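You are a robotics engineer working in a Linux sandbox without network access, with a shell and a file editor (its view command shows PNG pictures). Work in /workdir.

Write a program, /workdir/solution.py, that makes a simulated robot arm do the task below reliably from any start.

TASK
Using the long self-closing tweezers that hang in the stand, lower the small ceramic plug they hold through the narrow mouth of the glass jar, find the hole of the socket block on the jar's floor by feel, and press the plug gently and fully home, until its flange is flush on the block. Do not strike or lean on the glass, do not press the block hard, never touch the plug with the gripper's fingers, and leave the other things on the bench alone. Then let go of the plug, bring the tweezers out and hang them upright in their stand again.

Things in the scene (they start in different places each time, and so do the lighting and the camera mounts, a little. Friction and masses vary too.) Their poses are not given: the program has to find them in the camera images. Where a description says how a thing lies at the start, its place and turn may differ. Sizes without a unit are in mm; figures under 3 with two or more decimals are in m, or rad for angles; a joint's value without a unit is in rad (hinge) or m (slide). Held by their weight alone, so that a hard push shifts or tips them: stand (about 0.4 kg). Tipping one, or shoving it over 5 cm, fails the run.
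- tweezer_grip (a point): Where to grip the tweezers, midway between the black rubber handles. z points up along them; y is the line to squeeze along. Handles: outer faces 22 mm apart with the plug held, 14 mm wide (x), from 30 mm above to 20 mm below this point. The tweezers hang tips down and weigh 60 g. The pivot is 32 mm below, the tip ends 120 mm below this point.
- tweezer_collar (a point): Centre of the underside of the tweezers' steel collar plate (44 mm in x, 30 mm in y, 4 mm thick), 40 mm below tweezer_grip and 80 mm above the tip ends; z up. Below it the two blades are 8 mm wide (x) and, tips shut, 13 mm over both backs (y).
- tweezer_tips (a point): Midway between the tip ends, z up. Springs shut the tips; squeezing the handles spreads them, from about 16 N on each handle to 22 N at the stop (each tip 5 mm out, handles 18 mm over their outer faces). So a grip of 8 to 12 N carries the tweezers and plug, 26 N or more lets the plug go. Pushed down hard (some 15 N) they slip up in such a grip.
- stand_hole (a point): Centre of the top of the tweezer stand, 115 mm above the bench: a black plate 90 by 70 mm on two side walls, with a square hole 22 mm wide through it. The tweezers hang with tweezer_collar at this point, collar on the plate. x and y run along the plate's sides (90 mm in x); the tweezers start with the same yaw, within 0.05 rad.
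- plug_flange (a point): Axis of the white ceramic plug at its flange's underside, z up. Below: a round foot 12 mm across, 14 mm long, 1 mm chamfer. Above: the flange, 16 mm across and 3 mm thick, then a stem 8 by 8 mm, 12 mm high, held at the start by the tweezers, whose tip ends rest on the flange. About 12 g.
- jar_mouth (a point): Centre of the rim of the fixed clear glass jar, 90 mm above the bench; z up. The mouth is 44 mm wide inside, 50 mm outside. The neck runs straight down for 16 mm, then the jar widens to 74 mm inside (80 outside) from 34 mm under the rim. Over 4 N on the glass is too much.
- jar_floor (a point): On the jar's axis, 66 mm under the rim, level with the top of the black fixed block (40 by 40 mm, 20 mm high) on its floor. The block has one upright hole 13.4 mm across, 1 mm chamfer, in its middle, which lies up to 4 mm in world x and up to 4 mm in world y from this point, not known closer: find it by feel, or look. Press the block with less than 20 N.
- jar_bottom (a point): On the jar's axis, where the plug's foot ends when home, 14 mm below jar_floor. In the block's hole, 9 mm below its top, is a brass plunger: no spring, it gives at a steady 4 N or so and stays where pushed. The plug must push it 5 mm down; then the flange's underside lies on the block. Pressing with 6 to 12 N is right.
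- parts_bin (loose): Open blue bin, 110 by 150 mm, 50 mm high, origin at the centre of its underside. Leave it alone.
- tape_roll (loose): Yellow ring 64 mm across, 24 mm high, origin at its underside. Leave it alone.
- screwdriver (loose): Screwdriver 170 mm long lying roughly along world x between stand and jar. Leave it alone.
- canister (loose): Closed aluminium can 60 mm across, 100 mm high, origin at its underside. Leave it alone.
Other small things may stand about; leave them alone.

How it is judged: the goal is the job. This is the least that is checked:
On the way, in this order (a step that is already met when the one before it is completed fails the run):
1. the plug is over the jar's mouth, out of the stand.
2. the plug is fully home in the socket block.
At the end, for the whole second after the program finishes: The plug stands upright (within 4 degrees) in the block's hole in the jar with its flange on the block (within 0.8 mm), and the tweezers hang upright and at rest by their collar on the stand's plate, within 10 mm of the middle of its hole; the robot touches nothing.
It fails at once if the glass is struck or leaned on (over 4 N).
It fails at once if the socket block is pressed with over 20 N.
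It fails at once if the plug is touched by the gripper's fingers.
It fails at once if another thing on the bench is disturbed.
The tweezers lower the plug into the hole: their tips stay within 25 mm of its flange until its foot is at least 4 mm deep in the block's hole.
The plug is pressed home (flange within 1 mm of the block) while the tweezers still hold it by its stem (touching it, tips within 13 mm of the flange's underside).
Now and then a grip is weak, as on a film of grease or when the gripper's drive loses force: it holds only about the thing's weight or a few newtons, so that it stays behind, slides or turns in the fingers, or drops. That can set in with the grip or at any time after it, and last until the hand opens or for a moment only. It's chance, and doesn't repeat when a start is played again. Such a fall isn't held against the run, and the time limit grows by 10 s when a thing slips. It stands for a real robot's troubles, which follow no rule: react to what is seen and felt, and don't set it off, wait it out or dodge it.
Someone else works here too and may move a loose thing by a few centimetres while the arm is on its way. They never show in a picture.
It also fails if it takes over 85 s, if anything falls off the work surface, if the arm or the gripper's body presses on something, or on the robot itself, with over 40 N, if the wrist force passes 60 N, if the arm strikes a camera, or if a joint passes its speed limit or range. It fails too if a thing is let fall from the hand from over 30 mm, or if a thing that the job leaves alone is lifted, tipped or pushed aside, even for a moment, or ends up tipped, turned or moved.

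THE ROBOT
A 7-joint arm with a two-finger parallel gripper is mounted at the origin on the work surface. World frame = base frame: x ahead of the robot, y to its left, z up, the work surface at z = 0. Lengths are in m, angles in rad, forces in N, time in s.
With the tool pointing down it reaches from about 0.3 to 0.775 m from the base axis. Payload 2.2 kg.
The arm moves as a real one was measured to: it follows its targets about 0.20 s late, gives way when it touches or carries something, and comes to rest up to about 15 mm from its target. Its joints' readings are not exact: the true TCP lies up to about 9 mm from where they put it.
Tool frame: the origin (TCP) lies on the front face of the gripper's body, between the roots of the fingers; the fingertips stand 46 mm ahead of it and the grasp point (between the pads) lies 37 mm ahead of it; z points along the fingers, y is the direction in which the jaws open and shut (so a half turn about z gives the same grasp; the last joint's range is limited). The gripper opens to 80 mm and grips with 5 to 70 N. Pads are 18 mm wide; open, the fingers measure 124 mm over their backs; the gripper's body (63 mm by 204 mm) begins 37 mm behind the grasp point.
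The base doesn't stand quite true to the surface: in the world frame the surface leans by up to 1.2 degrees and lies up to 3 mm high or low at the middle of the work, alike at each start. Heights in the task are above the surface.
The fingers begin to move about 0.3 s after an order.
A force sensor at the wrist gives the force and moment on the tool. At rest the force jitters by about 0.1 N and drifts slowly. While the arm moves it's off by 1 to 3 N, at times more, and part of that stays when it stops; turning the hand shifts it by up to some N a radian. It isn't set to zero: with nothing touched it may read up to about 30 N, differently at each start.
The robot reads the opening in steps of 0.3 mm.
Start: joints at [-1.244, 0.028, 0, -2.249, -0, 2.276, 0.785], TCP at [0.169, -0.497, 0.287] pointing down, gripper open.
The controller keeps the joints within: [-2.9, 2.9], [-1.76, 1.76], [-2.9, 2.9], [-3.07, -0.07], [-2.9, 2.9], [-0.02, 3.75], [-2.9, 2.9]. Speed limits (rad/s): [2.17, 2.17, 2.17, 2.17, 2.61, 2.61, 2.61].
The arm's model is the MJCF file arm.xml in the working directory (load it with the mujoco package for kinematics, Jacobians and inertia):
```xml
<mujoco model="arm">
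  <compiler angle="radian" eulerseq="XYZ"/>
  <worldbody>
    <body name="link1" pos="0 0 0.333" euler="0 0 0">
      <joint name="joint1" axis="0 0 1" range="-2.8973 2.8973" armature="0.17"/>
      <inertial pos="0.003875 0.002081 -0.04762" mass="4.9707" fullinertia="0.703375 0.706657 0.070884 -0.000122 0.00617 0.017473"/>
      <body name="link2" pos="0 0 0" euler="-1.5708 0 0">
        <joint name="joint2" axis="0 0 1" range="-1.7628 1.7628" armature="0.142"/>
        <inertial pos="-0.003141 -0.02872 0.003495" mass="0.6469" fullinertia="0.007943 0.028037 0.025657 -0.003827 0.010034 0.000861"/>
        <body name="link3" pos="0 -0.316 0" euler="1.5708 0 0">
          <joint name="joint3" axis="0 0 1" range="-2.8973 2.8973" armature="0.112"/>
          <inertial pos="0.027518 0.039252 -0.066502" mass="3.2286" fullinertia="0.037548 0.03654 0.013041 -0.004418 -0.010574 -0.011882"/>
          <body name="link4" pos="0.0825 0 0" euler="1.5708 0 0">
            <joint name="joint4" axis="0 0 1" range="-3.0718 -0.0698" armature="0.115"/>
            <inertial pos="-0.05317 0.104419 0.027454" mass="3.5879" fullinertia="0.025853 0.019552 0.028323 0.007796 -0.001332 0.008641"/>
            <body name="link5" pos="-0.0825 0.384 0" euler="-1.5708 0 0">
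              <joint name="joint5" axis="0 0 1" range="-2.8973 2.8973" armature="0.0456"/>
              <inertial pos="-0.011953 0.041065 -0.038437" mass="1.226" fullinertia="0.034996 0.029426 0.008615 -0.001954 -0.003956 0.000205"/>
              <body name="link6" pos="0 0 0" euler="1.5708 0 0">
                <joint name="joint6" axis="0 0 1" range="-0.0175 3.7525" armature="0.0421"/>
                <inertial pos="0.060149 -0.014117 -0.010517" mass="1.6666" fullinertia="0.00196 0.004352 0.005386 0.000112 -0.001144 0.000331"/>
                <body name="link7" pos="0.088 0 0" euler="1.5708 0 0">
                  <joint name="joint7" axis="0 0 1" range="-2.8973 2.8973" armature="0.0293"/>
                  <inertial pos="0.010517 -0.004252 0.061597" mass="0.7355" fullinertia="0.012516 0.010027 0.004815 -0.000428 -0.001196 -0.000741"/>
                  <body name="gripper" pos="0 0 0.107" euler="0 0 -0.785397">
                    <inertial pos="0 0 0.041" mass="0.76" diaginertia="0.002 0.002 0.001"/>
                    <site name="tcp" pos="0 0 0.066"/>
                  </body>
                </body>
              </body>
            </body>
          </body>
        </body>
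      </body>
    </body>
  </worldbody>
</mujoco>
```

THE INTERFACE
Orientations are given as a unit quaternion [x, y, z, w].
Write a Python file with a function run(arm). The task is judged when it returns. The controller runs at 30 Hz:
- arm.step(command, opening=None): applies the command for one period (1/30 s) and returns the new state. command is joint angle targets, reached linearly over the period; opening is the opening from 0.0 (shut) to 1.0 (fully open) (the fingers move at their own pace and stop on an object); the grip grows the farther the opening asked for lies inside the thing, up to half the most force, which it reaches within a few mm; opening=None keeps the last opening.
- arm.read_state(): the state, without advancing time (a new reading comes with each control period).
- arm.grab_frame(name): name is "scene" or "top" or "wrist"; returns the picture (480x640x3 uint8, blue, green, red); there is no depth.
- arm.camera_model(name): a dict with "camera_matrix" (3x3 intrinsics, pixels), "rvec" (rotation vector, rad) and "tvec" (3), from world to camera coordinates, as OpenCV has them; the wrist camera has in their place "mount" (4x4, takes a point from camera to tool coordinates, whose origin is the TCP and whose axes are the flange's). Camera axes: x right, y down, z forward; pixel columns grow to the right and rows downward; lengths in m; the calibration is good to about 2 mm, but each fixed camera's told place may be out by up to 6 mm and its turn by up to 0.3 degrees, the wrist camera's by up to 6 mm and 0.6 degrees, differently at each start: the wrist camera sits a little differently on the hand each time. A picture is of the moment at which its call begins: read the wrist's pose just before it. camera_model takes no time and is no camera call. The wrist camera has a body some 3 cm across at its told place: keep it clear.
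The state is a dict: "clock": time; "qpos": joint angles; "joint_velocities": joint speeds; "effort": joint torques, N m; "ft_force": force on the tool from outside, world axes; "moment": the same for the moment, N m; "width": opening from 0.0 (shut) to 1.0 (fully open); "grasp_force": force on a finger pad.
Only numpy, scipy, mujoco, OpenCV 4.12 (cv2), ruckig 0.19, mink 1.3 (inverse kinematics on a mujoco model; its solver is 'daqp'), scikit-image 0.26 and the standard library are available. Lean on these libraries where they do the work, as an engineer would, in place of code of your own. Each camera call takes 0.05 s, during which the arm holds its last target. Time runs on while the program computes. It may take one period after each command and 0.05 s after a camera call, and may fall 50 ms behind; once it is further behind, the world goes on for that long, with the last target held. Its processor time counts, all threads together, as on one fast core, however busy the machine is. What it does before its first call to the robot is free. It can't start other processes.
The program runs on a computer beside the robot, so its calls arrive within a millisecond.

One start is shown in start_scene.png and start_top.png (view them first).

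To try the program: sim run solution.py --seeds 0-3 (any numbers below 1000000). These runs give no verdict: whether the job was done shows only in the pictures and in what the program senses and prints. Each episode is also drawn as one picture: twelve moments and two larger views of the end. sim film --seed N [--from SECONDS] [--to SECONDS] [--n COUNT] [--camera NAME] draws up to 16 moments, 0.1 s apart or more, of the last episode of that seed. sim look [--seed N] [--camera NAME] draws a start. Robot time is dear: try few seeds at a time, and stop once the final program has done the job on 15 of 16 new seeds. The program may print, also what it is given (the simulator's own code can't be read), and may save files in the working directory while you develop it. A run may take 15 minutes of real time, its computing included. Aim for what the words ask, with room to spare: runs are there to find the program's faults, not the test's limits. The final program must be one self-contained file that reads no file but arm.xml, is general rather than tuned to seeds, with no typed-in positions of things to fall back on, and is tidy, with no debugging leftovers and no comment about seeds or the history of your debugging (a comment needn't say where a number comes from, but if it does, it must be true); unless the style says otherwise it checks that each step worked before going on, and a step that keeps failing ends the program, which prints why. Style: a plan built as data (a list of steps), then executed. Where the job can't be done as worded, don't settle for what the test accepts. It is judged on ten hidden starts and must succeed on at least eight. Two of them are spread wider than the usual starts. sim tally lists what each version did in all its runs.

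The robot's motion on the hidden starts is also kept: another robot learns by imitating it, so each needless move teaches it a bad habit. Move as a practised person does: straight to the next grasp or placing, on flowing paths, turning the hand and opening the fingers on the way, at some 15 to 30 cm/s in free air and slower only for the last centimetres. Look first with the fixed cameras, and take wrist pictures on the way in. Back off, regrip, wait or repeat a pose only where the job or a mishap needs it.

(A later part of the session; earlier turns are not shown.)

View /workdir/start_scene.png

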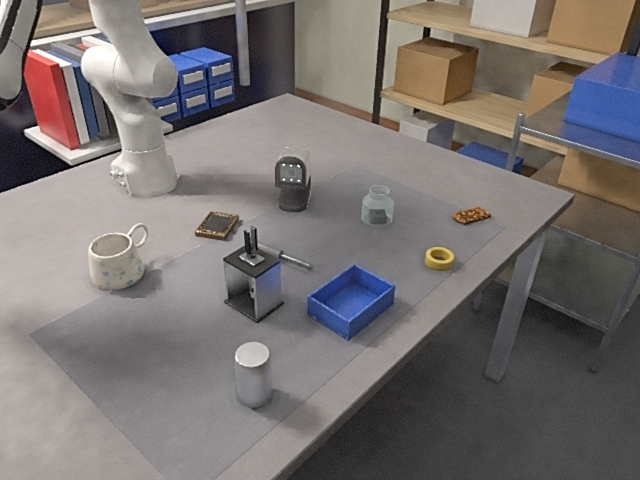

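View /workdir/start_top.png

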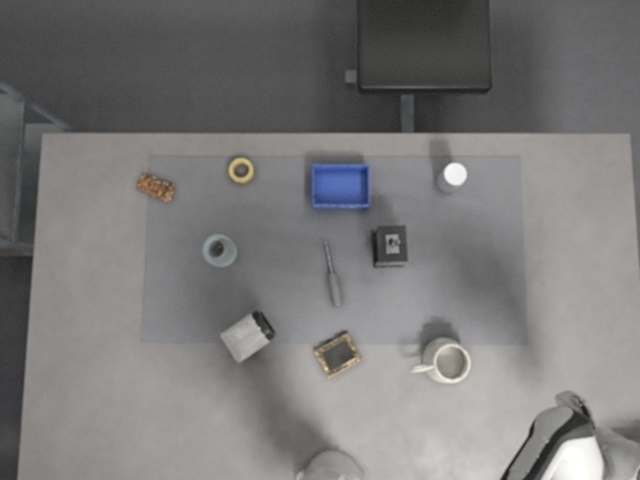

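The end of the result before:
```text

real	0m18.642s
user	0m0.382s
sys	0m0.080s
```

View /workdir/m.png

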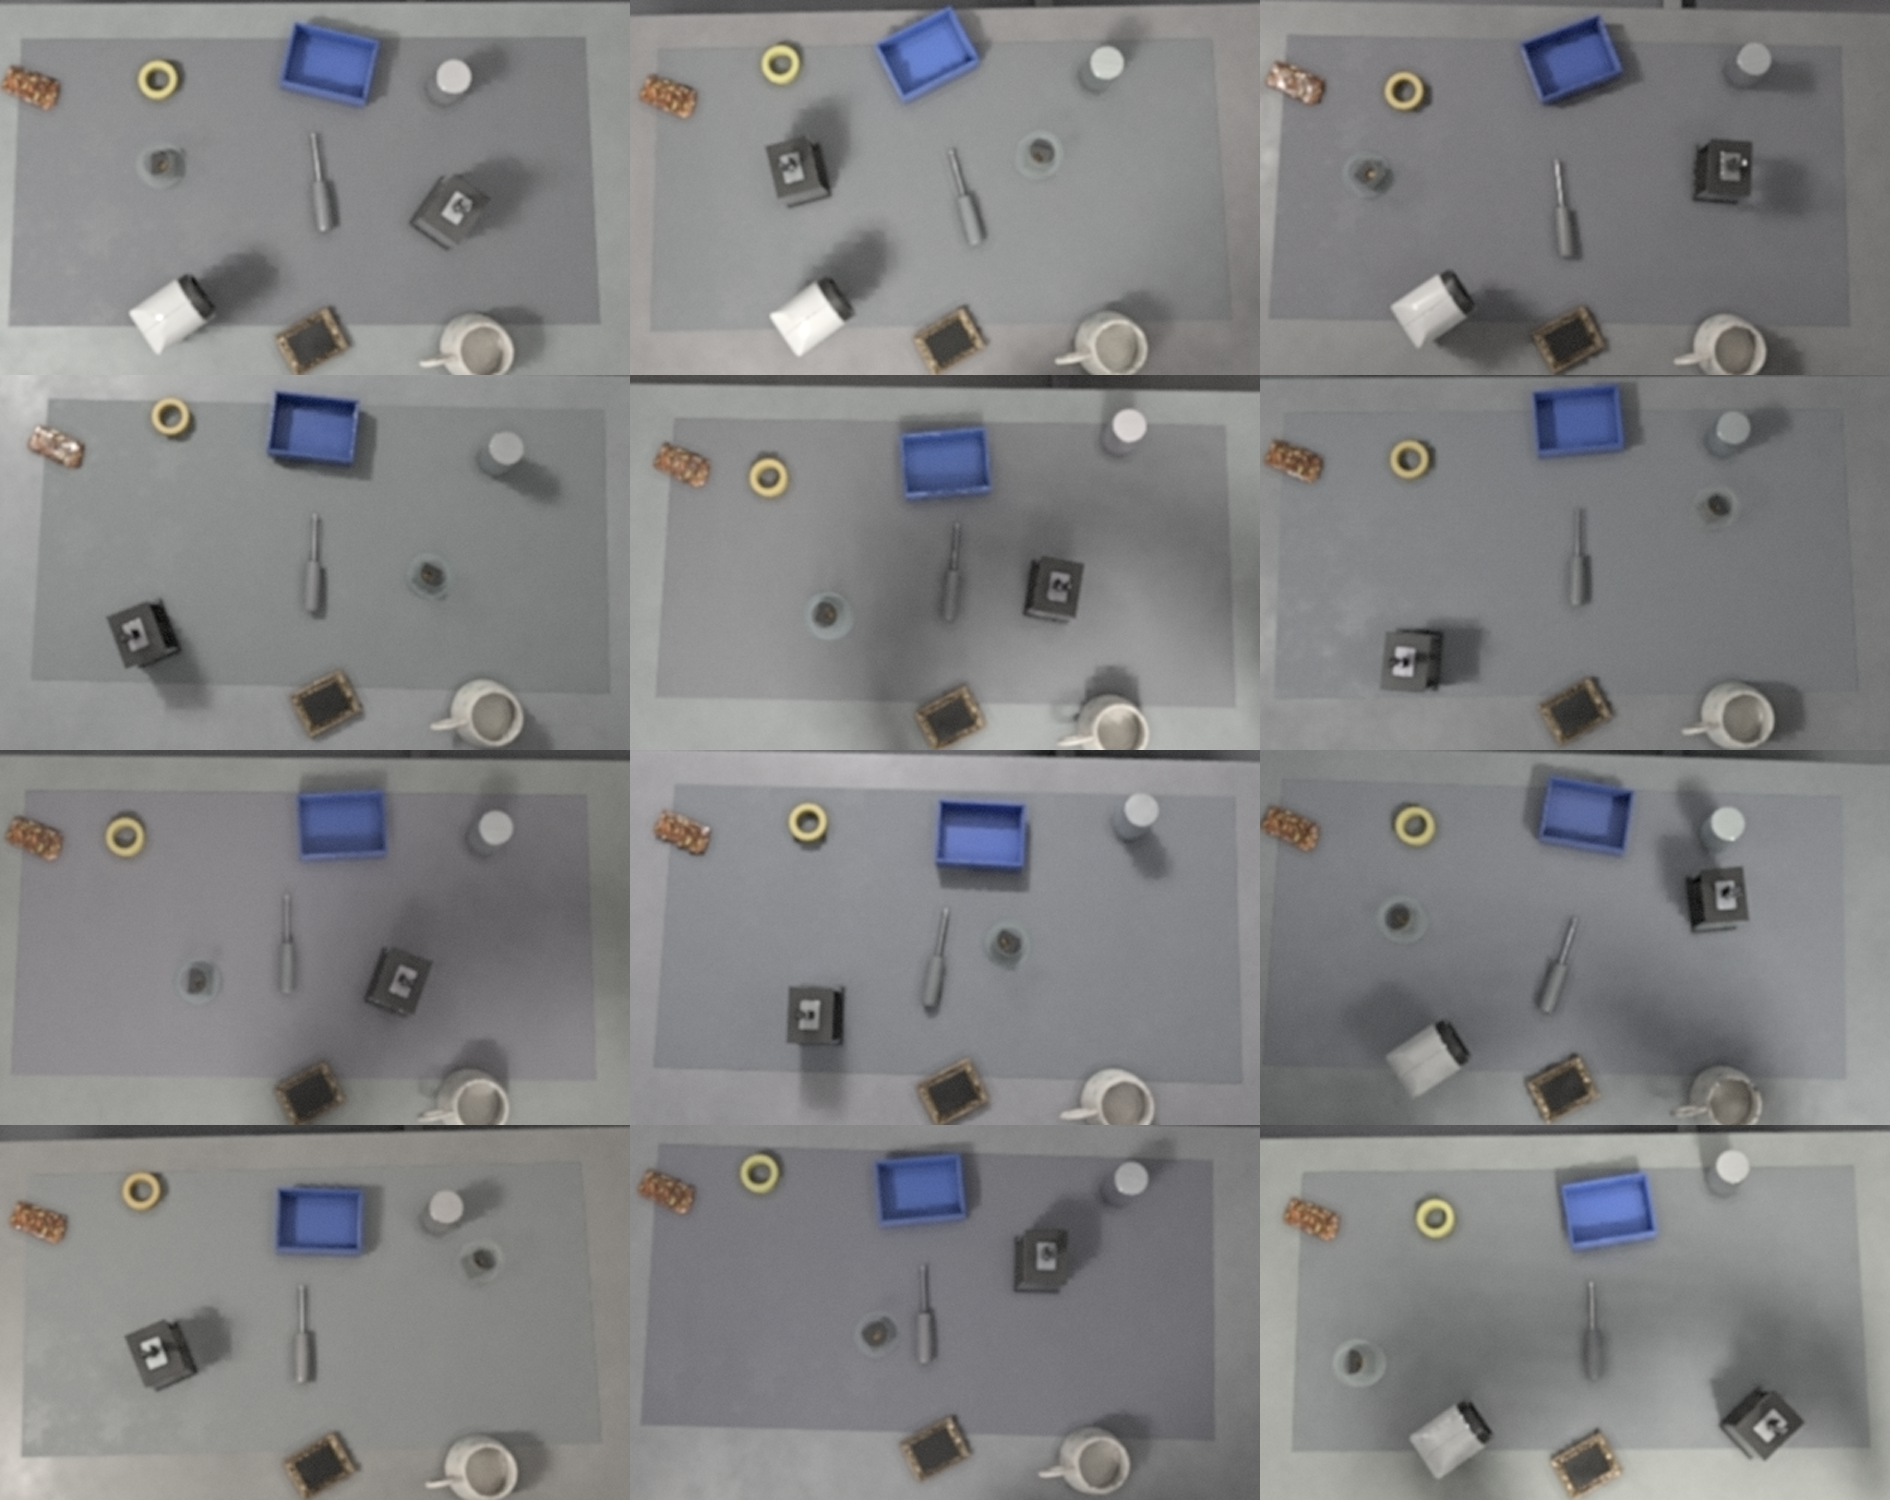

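```bash
cd /workdir; rm data/*; cat > dev/probe.py <<'E'
import pickle, os
def run(arm):
    d={'state':arm.read_state()}
    for n in ('top','scene','wrist'):
        d[n]=arm.grab_frame(n); d[n+'_m']=arm.camera_model(n)
    pickle.dump(d,open('data/tmp_%d.pkl'%os.getpid(),'wb'))
    print('FILE data/tmp_%d.pkl'%os.getpid())
E
cat > dev/go.py <<'E'
import sys,subprocess,re,os
prog,seeds,pre=sys.argv[1:4]
o=subprocess.run(['sim','run',prog,'--seeds',seeds],capture_output=True,text=True); out=o.stdout+o.stderr
s=None
for l in out.splitlines():
    m=re.match(r'seed (\d+)',l)
    if m: s=m.group(1)
    m=re.search(r'FILE (\S+)',l)
    if m: os.rename(m.group(1),f'data/{pre}_{s}.pkl')
    else: print(l)
E
python dev/go.py dev/probe.py 0-15 start | tail -5; ls data
```

```text
  printed:
seed 15: ran (1.45 s)
  peaks (forces smoothed over 0.04 s; joint_speed as a share of its limit): {'wrist_N': 0.09, 'joint_speed': 0.0}
  printed:
16 run
start_0.pkl
start_1.pkl
start_10.pkl
start_11.pkl
start_12.pkl
start_13.pkl
start_14.pkl
start_15.pkl
start_2.pkl
start_3.pkl
start_4.pkl
start_5.pkl
start_6.pkl
start_7.pkl
start_8.pkl
start_9.pkl
```

```bash
cd /workdir; cat > dev/c1.py <<'E'
import pickle,cv2,numpy as np,time
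def camP(m):
    R=cv2.Rodrigues(np.array(m['rvec'],float))[0]
    return np.array(m['camera_matrix'])@np.c_[R,np.ravel(m['tvec'])]
def rect(img,P,z,x0,y0,nx,ny,res):
    H=P@np.array([[res,0,x0],[0,res,y0],[0,0,z],[0,0,1]])
    return cv2.warpPerspective(img,H,(nx,ny),flags=cv2.INTER_LINEAR|cv2.WARP_INVERSE_MAP,borderMode=cv2.BORDER_REPLICATE)
if __name__=='__main__':
  rows=[]
  for s in range(16):
    d=pickle.load(open(f'data/start_{s}.pkl','rb'))
    r=rect(d['top'],camP(d['top_m']),0.04,0.25,-0.45,250,450,0.002).astype(np.float32)
    l=np.log(r+5)
    c=(l[...,0]+l[...,1])/2-l[...,2]
    c=cv2.GaussianBlur(c,(0,0),1.5); c-=np.median(c)
    rows.append(np.clip(128+c*1200,0,255).astype(np.uint8).T)
  cv2.imwrite('m.png',np.vstack([np.hstack(rows[i*4:i*4+4]) for i in range(4)]))
  ims=[cv2.resize(pickle.load(open(f'data/start_{s}.pkl','rb'))['scene'][140:400,120:480],None,fx=1.3,fy=1.3,interpolation=cv2.INTER_CUBIC) for s in range(16)]
  cv2.imwrite('m2.png',np.vstack([np.hstack(ims[i*4:i*4+4]) for i in range(4)]))
E
python dev/c1.py
```

View /workdir/m.png

View /workdir/m2.png

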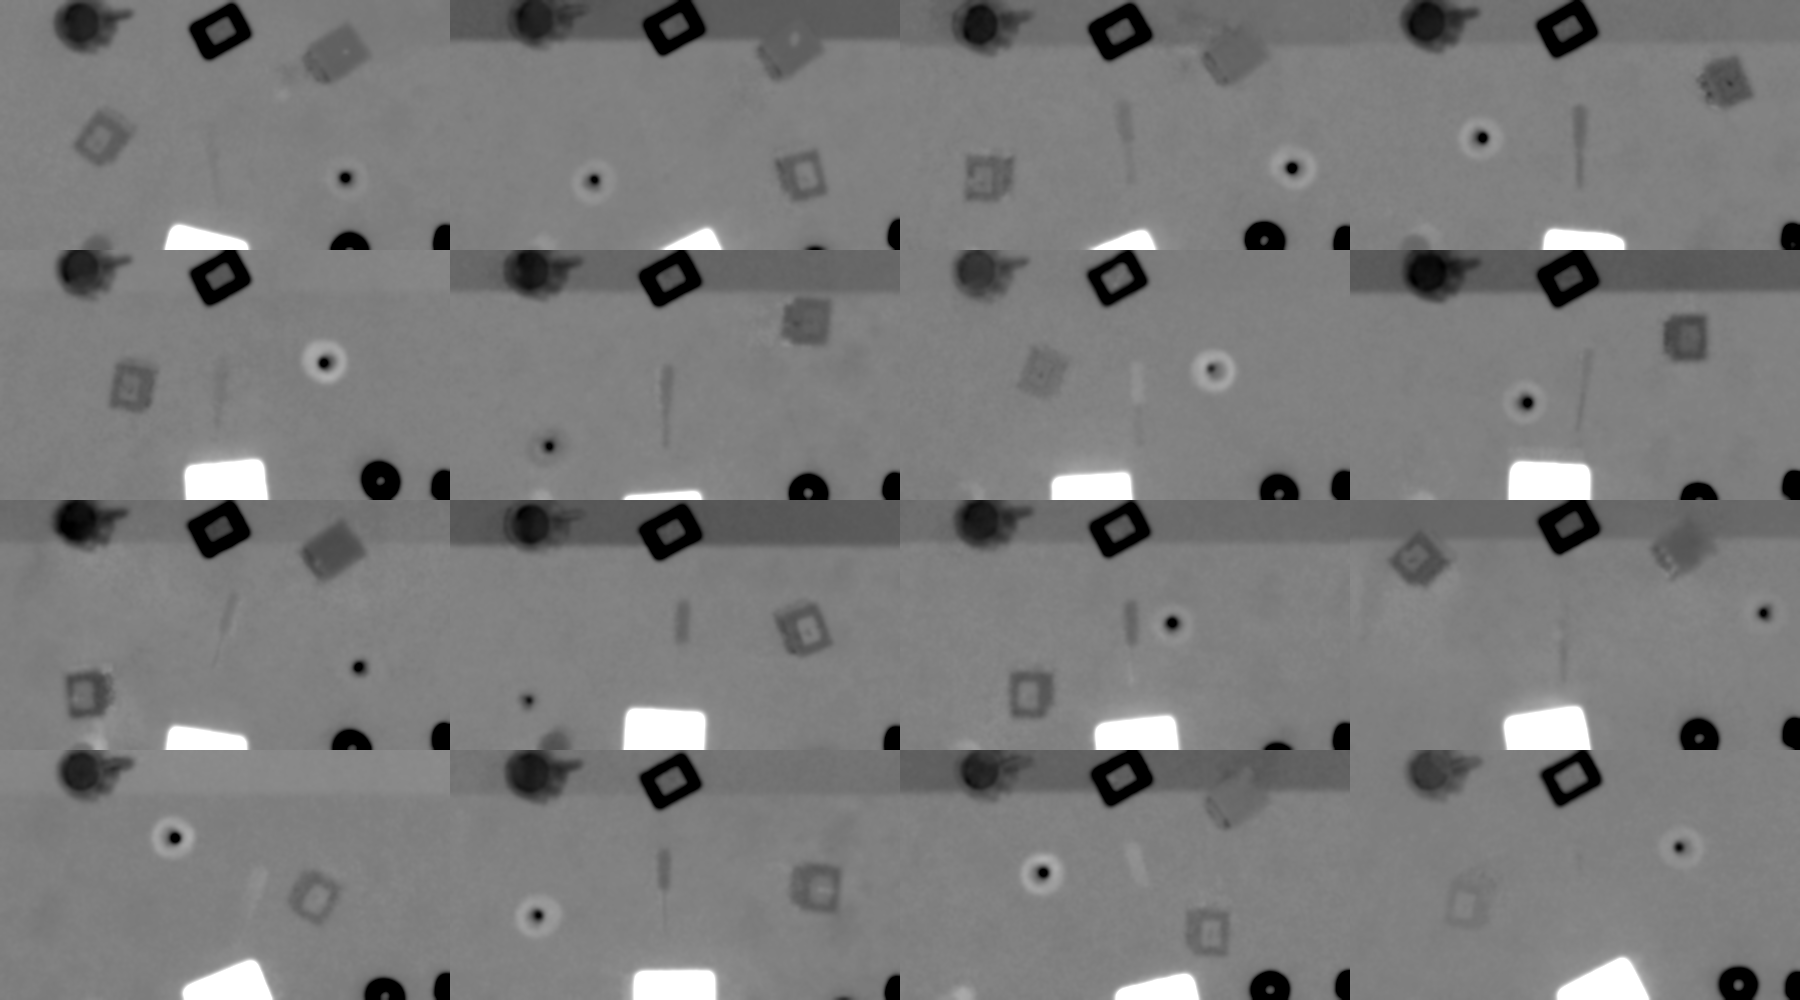

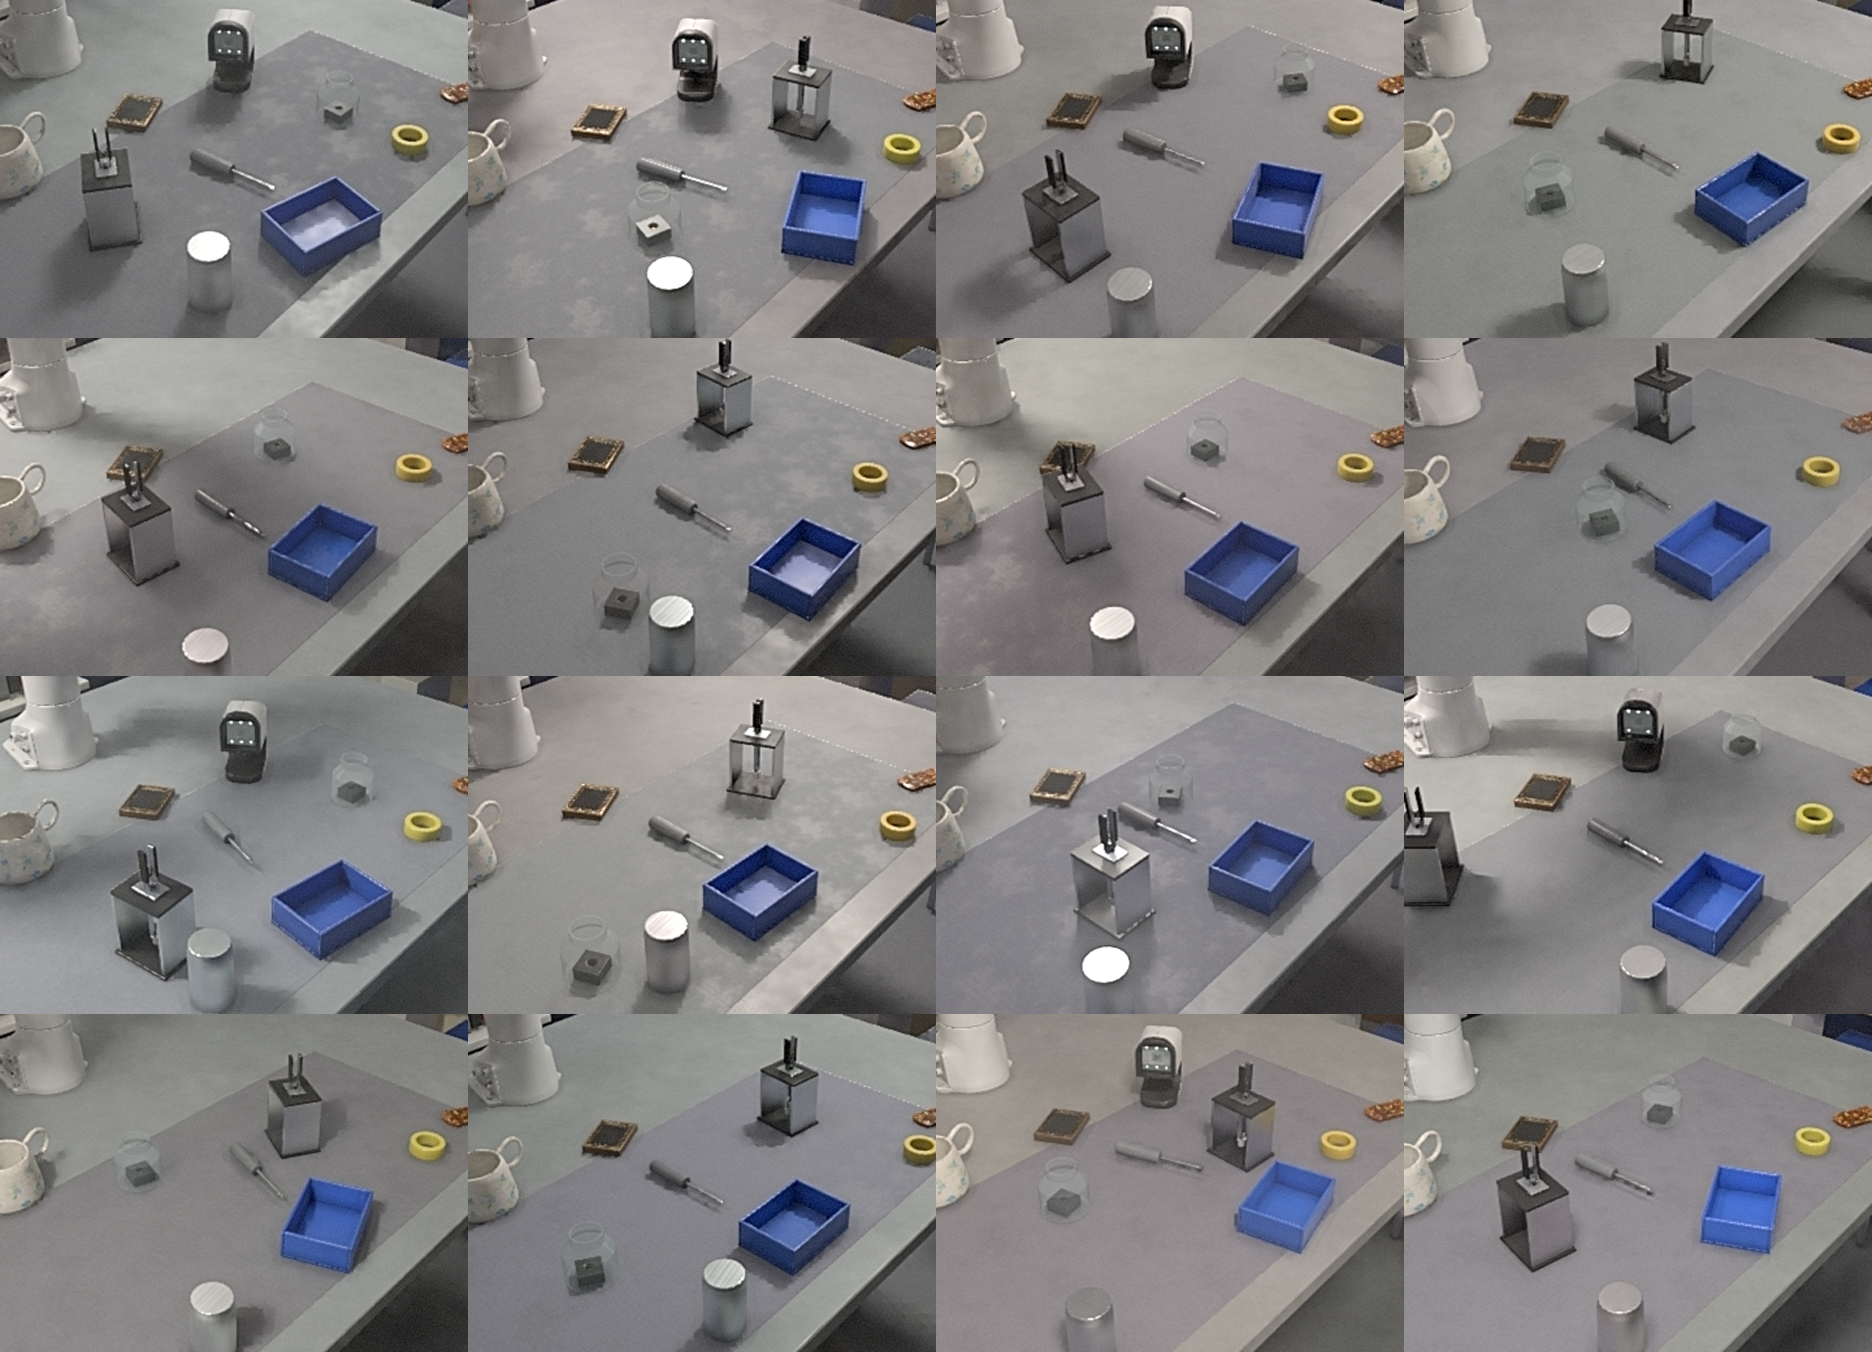

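```bash
cd /workdir; cat > dev/c2.py <<'E'
import sys; sys.path.insert(0,'dev')
from c1 import *
X0,Y0,NX,NY=0.22,-0.5,0.6,1.0
def shift(a,dx,dy):
    return cv2.warpAffine(a,np.float32([[1,0,dx],[0,1,dy]]),a.shape[::-1],flags=cv2.INTER_LINEAR|cv2.WARP_INVERSE_MAP,borderMode=cv2.BORDER_REPLICATE)
def jar(img,P):
    res=0.003
    l=np.log(rect(img,P,0.02,X0,Y0,int(NX/res),int(NY/res),res).astype(np.float32)+5)
    warm=cv2.GaussianBlur(l[...,2]-(l[...,0]+l[...,1])/2,(0,0),1.2)
    lum=l.mean(2); a=np.arange(10)*np.pi/5
    ring=np.array([shift(warm,0.028/res*np.cos(t),0.028/res*np.sin(t)) for t in a])
    s1=warm-ring.max(0)-(ring.max(0)-ring.min(0))*0.5
    lb=cv2.GaussianBlur(lum,(0,0),1.2)
    ring=np.array([shift(lb,0.036/res*np.cos(t),0.036/res*np.sin(t)) for t in a])
    s2=ring.mean(0)-cv2.blur(lum,(9,9))
    return s1+0.2*np.minimum(s2,0.2),res
def stand(img,P):
    res=0.003
    l=np.log(cv2.cvtColor(rect(img,P,0.115,X0,Y0,int(NX/res),int(NY/res),res),cv2.COLOR_BGR2GRAY).astype(np.float32)+5)
    g=(np.arange(41)-20)*res; X,Y=np.meshgrid(g,g); best=[]
    for t in np.radians(np.arange(-90,90,7.5)):
        u=np.abs(X*np.cos(t)+Y*np.sin(t)); v=np.abs(-X*np.sin(t)+Y*np.cos(t))
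        box=lambda a,b:np.clip(0.5-np.maximum(u-a,v-b)/res,0,1)
        plate=box(.045,.035)-box(.022,.015); col=box(.022,.015)-box(.01,.015); out=box(.053,.043)-box(.045,.035)
        T=(0.5*col/col.sum()+0.5*out/out.sum()-plate/plate.sum()).astype(np.float32)
        best.append(cv2.filter2D(l,-1,T,borderType=cv2.BORDER_REPLICATE))
    best=np.array(best)
    return best.max(0),np.arange(-90,90,7.5)[best.argmax(0)],res
def peaks(s,res):
    s=s.copy();o=[]
    for k in range(2):
        _,v,_,p=cv2.minMaxLoc(s); o.append((round(v,3),round(X0+p[0]*res,3),round(Y0+p[1]*res,3),p)); cv2.circle(s,p,20,-9,-1)
    return o
for s in range(16):
    d=pickle.load(open(f'data/start_{s}.pkl','rb')); P=camP(d['top_m'])
    t=time.process_time(); j=peaks(*jar(d['top'],P)); t1=time.process_time()
    a,b,r=stand(d['top'],P); p=peaks(a,r)
    print(s,[x[:3] for x in j],'|',[x[:3] for x in p],b[p[0][3][::-1]],round(t1-t,3),round(time.process_time()-t1,3))
E
python dev/c2.py
```

```text
0 [(0.188, 0.607, 0.244), (0.037, 0.547, -0.293)] | [(0.27, 0.523, -0.242), (0.224, 0.769, -0.011)] -37.5 0.047 0.129
1 [(0.162, 0.61, -0.164), (0.041, 0.568, 0.28)] | [(0.307, 0.592, 0.247), (0.206, 0.376, 0.202)] 15.0 0.01 0.07
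2 [(0.211, 0.589, 0.34), (0.08, 0.742, 0.301)] | [(0.366, 0.598, -0.269), (0.268, 0.769, 0.022)] 0.0 0.009 0.067
3 [(0.191, 0.526, -0.188), (0.122, 0.718, 0.436)] | [(0.365, 0.769, 0.043), (0.332, 0.415, 0.292)] -7.5 0.009 0.067
4 [(0.188, 0.475, 0.202), (0.033, 0.517, -0.215)] | [(0.356, 0.52, -0.182), (0.193, 0.328, -0.266)] -7.5 0.009 0.066
5 [(0.144, 0.646, -0.254), (0.044, 0.397, 0.247)] | [(0.302, 0.397, 0.259), (0.211, 0.304, -0.305)] 0.0 0.009 0.067
6 [(0.104, 0.487, 0.178), (0.037, 0.457, -0.182)] | [(0.32, 0.493, -0.164), (0.167, 0.319, -0.287)] -22.5 0.008 0.065
7 [(0.178, 0.556, -0.098), (0.039, 0.697, -0.353)] | [(0.312, 0.424, 0.217), (0.242, 0.424, 0.145)] 0.0 0.008 0.065
8 [(0.183, 0.586, 0.271), (0.044, 0.676, -0.308)] | [(0.37, 0.631, -0.269), (0.24, 0.751, -0.071)] 7.5 0.008 0.067
9 [(0.12, 0.652, -0.296), (0.04, 0.529, 0.304)] | [(0.41, 0.505, 0.253), (0.209, 0.718, 0.01)] 22.5 0.009 0.067
10 [(0.183, 0.496, 0.097), (0.04, 0.679, -0.218)] | [(0.301, 0.631, -0.185), (0.194, 0.733, 0.055)] 0.0 0.009 0.067
11 [(0.157, 0.475, 0.382), (0.04, 0.328, -0.317)] | [(0.423, 0.37, -0.305), (0.232, 0.376, 0.193)] -45.0 0.009 0.067
12 [(0.203, 0.424, -0.104), (0.041, 0.775, -0.2)] | [(0.396, 0.541, 0.172), (0.213, 0.748, -0.023)] -30.0 0.009 0.067
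13 [(0.151, 0.583, -0.278), (0.034, 0.787, -0.278)] | [(0.318, 0.526, 0.274), (0.179, 0.742, 0.031)] -7.5 0.009 0.066
14 [(0.186, 0.496, -0.167), (0.054, 0.754, 0.295)] | [(0.313, 0.769, 0.034), (0.309, 0.607, 0.16)] 15.0 0.009 0.067
15 [(0.14, 0.445, 0.211), (0.039, 0.766, -0.263)] | [(0.205, 0.553, -0.212), (0.191, 0.754, 0.028)] -7.5 0.009 0.066
```

```bash
cd /workdir; cat > dev/c3.py <<'E'
import sys; sys.path.insert(0,'dev')
E
cat > dev/explore.py <<'E'
import pickle, os, numpy as np, mujoco, mink, cv2
from ruckig import Ruckig, InputParameter, OutputParameter, Result
DT=1/30
m=mujoco.MjModel.from_xml_path('arm.xml'); cfg=mink.Configuration(m); dat=mujoco.MjData(m)
task=mink.FrameTask('tcp','site',1.0,0.5); post=mink.PostureTask(m,1e-3)
def down(y): c,s=np.cos(y),np.sin(y); return np.array([[c,s,0],[s,-c,0],[0,0,-1.]])
def fk(q):
    dat.qpos[:]=q; mujoco.mj_kinematics(m,dat); return dat.site_xpos[0].copy(),dat.site_xmat[0].reshape(3,3).copy()
def ik(p,y):
    task.set_target(mink.SE3.from_rotation_and_translation(mink.SO3.from_matrix(down(y)),p))
    for _ in range(2): cfg.integrate_inplace(mink.solve_ik(cfg,[task,post],1.0,'daqp',1e-8,limits=[]),1.0)
    return cfg.q.copy()
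def run(arm):
    s=arm.read_state(); q0=np.array(s['qpos']); cfg.update(q0); post.set_target(q0)
    p,R=fk(q0); x=np.r_[p,np.arctan2(R[1,0],R[0,0])]; print(x)
    log=[];pics=[]; op=[1.0]
    def step(x):
        q=ik(x[:3],x[3]); s=arm.step(q,op[0]); log.append((x.copy(),q,s,op[0])); return s
    def go(t,v=0.25,hold=20,pic=True):
        nonlocal x
        r=Ruckig(4,DT); i=InputParameter(4); o=OutputParameter(4)
        i.current_position=list(x); i.target_position=list(t); i.max_velocity=[v]*3+[1]; i.max_acceleration=[.6]*3+[3]; i.max_jerk=[3]*3+[15]
        while True:
            res=r.update(i,o); x=np.array(o.new_position); step(x); o.pass_to_input(i)
            if res!=Result.Working: break
        for _ in range(hold): step(x)
        if pic:
            s=arm.read_state(); pics.append((s,arm.grab_frame('wrist')))
    S=np.array([.523,-.242]); y=np.radians(-37.5); J=np.array([.607,.244])
    go([*S,.32,y]); go([*S,.26,y]); op[0]=.6; go([*S,.205,y],.1)
    go([*S,.28,y],.1,pic=False); op[0]=0.275
    go([*J,.28,0]); op[0]=0; go([*J,.22,0],.05)
    go([J[0]+.01,J[1],.22,0],.005,pic=False); go([J[0]+.01,J[1],.20,0],.01)
    pickle.dump(dict(log=log,pics=pics,wm=arm.camera_model('wrist')),open('data/tmp_%d.pkl'%os.getpid(),'wb'))
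    print('FILE data/tmp_%d.pkl'%os.getpid())
E
python dev/go.py dev/explore.py 0 ex
python - <<'E'
import pickle,cv2,numpy as np
d=pickle.load(open('data/ex_0.pkl','rb')); ims=[p[1] for p in d['pics']]
cv2.imwrite('m.png',np.vstack([np.hstack(ims[:3]),np.hstack(ims[3:6])]))
E
python -c "import matplotlib; print(matplotlib.__version__)"
```

View /workdir/m.png

```text
seed 0: ran (20.2 s)
  peaks (forces smoothed over 0.04 s; joint_speed as a share of its limit): {'wrist_N': 1.29, 'joint_speed': 0.22}
  printed:
    [ 0.168608   -0.49730313  0.28682492 -1.24393914]
seed 0 drawn, picture: /workdir/pics/film_19_0.png
1 run
Traceback (most recent call last):
  File "<string>", line 1, in <module>
    import matplotlib; print(matplotlib.__version__)
    ^^^^^^^^^^^^^^^^^
ModuleNotFoundError: No module named 'matplotlib'
```

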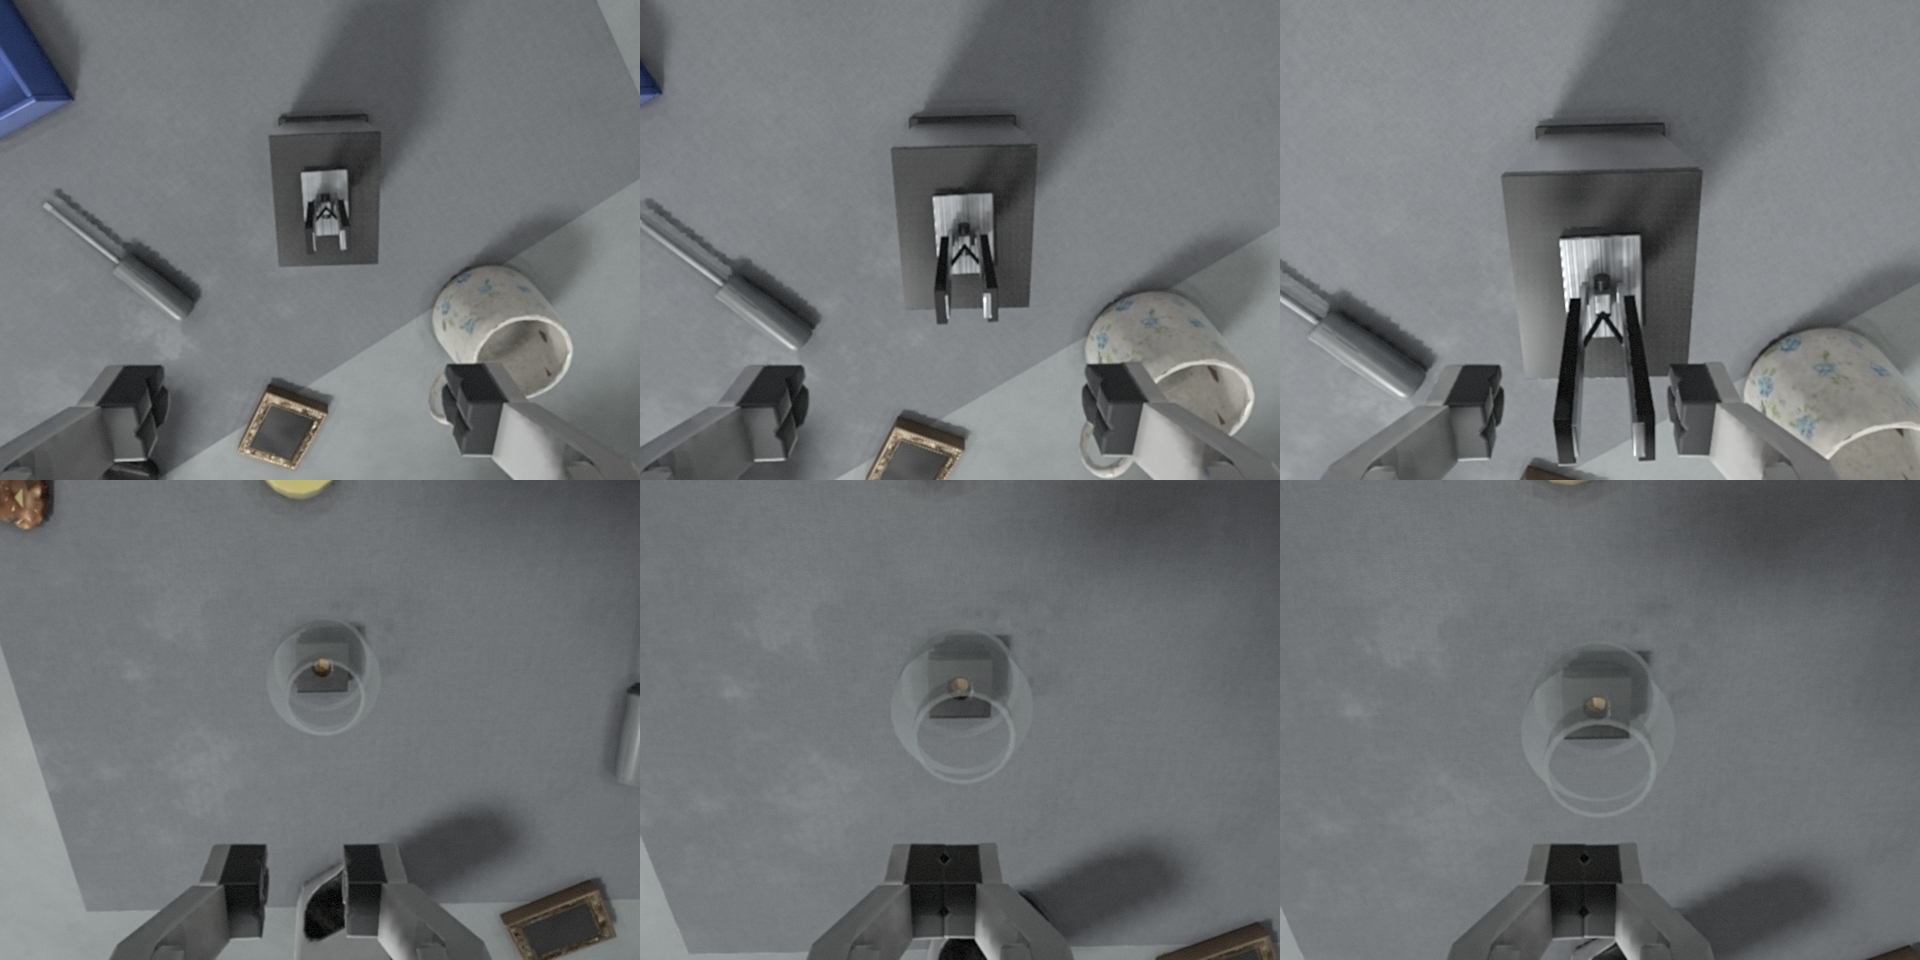

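```bash
cd /workdir; cat > dev/plot.py <<'E'
import cv2,numpy as np
COL=[(0,0,220),(0,150,0),(220,0,0),(0,160,200),(180,0,180),(160,160,0),(0,0,0)]
def plot(t,panels,fn='m.png',W=1800,H=230):
    out=[]
    for name,Y in panels:
        Y=np.array(Y,float).reshape(len(t),-1); im=np.full((H,W,3),255,np.uint8)
        lo,hi=np.nanmin(Y),np.nanmax(Y); hi+=1e-9; pad=(hi-lo)*.05; lo-=pad; hi+=pad
        fx=lambda a:60+(a-t[0])/(t[-1]-t[0])*(W-70); fy=lambda a:H-(a-lo)/(hi-lo)*H
        st=10**np.floor(np.log10((hi-lo)/2)); st*=(2 if (hi-lo)/st>10 else 1)
        for g in np.arange(np.ceil(lo/st)*st,hi,st):
            cv2.line(im,(60,int(fy(g))),(W,int(fy(g))),(225,225,225)); cv2.putText(im,'%g'%round(g,6),(2,int(fy(g))+4),0,.4,(0,0,0))
        for g in np.arange(np.ceil(t[0]),t[-1]):
            cv2.line(im,(int(fx(g)),0),(int(fx(g)),H),(225,225,225)); cv2.putText(im,'%g'%g,(int(fx(g)),H-3),0,.4,(0,0,0))
        for k in range(Y.shape[1]): cv2.polylines(im,[(np.c_[fx(t),fy(Y[:,k])]*16).astype(np.int32)],False,COL[k%7],1,cv2.LINE_AA,4)
        cv2.putText(im,name,(70,15),0,.55,(0,0,0)); im[-1]=0; out.append(im)
    cv2.imwrite(fn,np.vstack(out))
E
python - <<'E'
import sys; sys.path.insert(0,'dev')
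from plot import *; from explore import *
d=pickle.load(open('data/ex_0.pkl','rb')); L=d['log']
t=np.array([l[2]['clock'] for l in L]); x=np.array([l[0] for l in L]); qc=np.array([l[1] for l in L]); q=np.array([l[2]['qpos'] for l in L])
p=np.array([fk(a)[0] for a in q]); F=np.array([l[2]['ft_force'] for l in L])
qd=np.array([np.interp(t-.2,t,qc[:,j]) for j in range(7)]).T
plot(t,[('x',x),('err mm',np.clip((p-x[:,:3])*1e3,-20,20)),('q-qdel mrad',(q-qd)*1e3),('F',F-F[0]),('w',[(l[2]['width'],l[3]) for l in L]),('qv',[l[2]['joint_velocities'] for l in L])])
ims=[p[1] for p in d['pics']]
cv2.imwrite('m2.png',np.hstack([cv2.resize(ims[2][150:480,170:470],None,fx=3,fy=3,interpolation=cv2.INTER_CUBIC),cv2.resize(ims[4][140:305,245:395],None,fx=6,fy=6,interpolation=cv2.INTER_CUBIC)]))
print(np.diff(t).max())
E
```

View /workdir/m.png

View /workdir/m2.png

```text
0.08340000000000103
```

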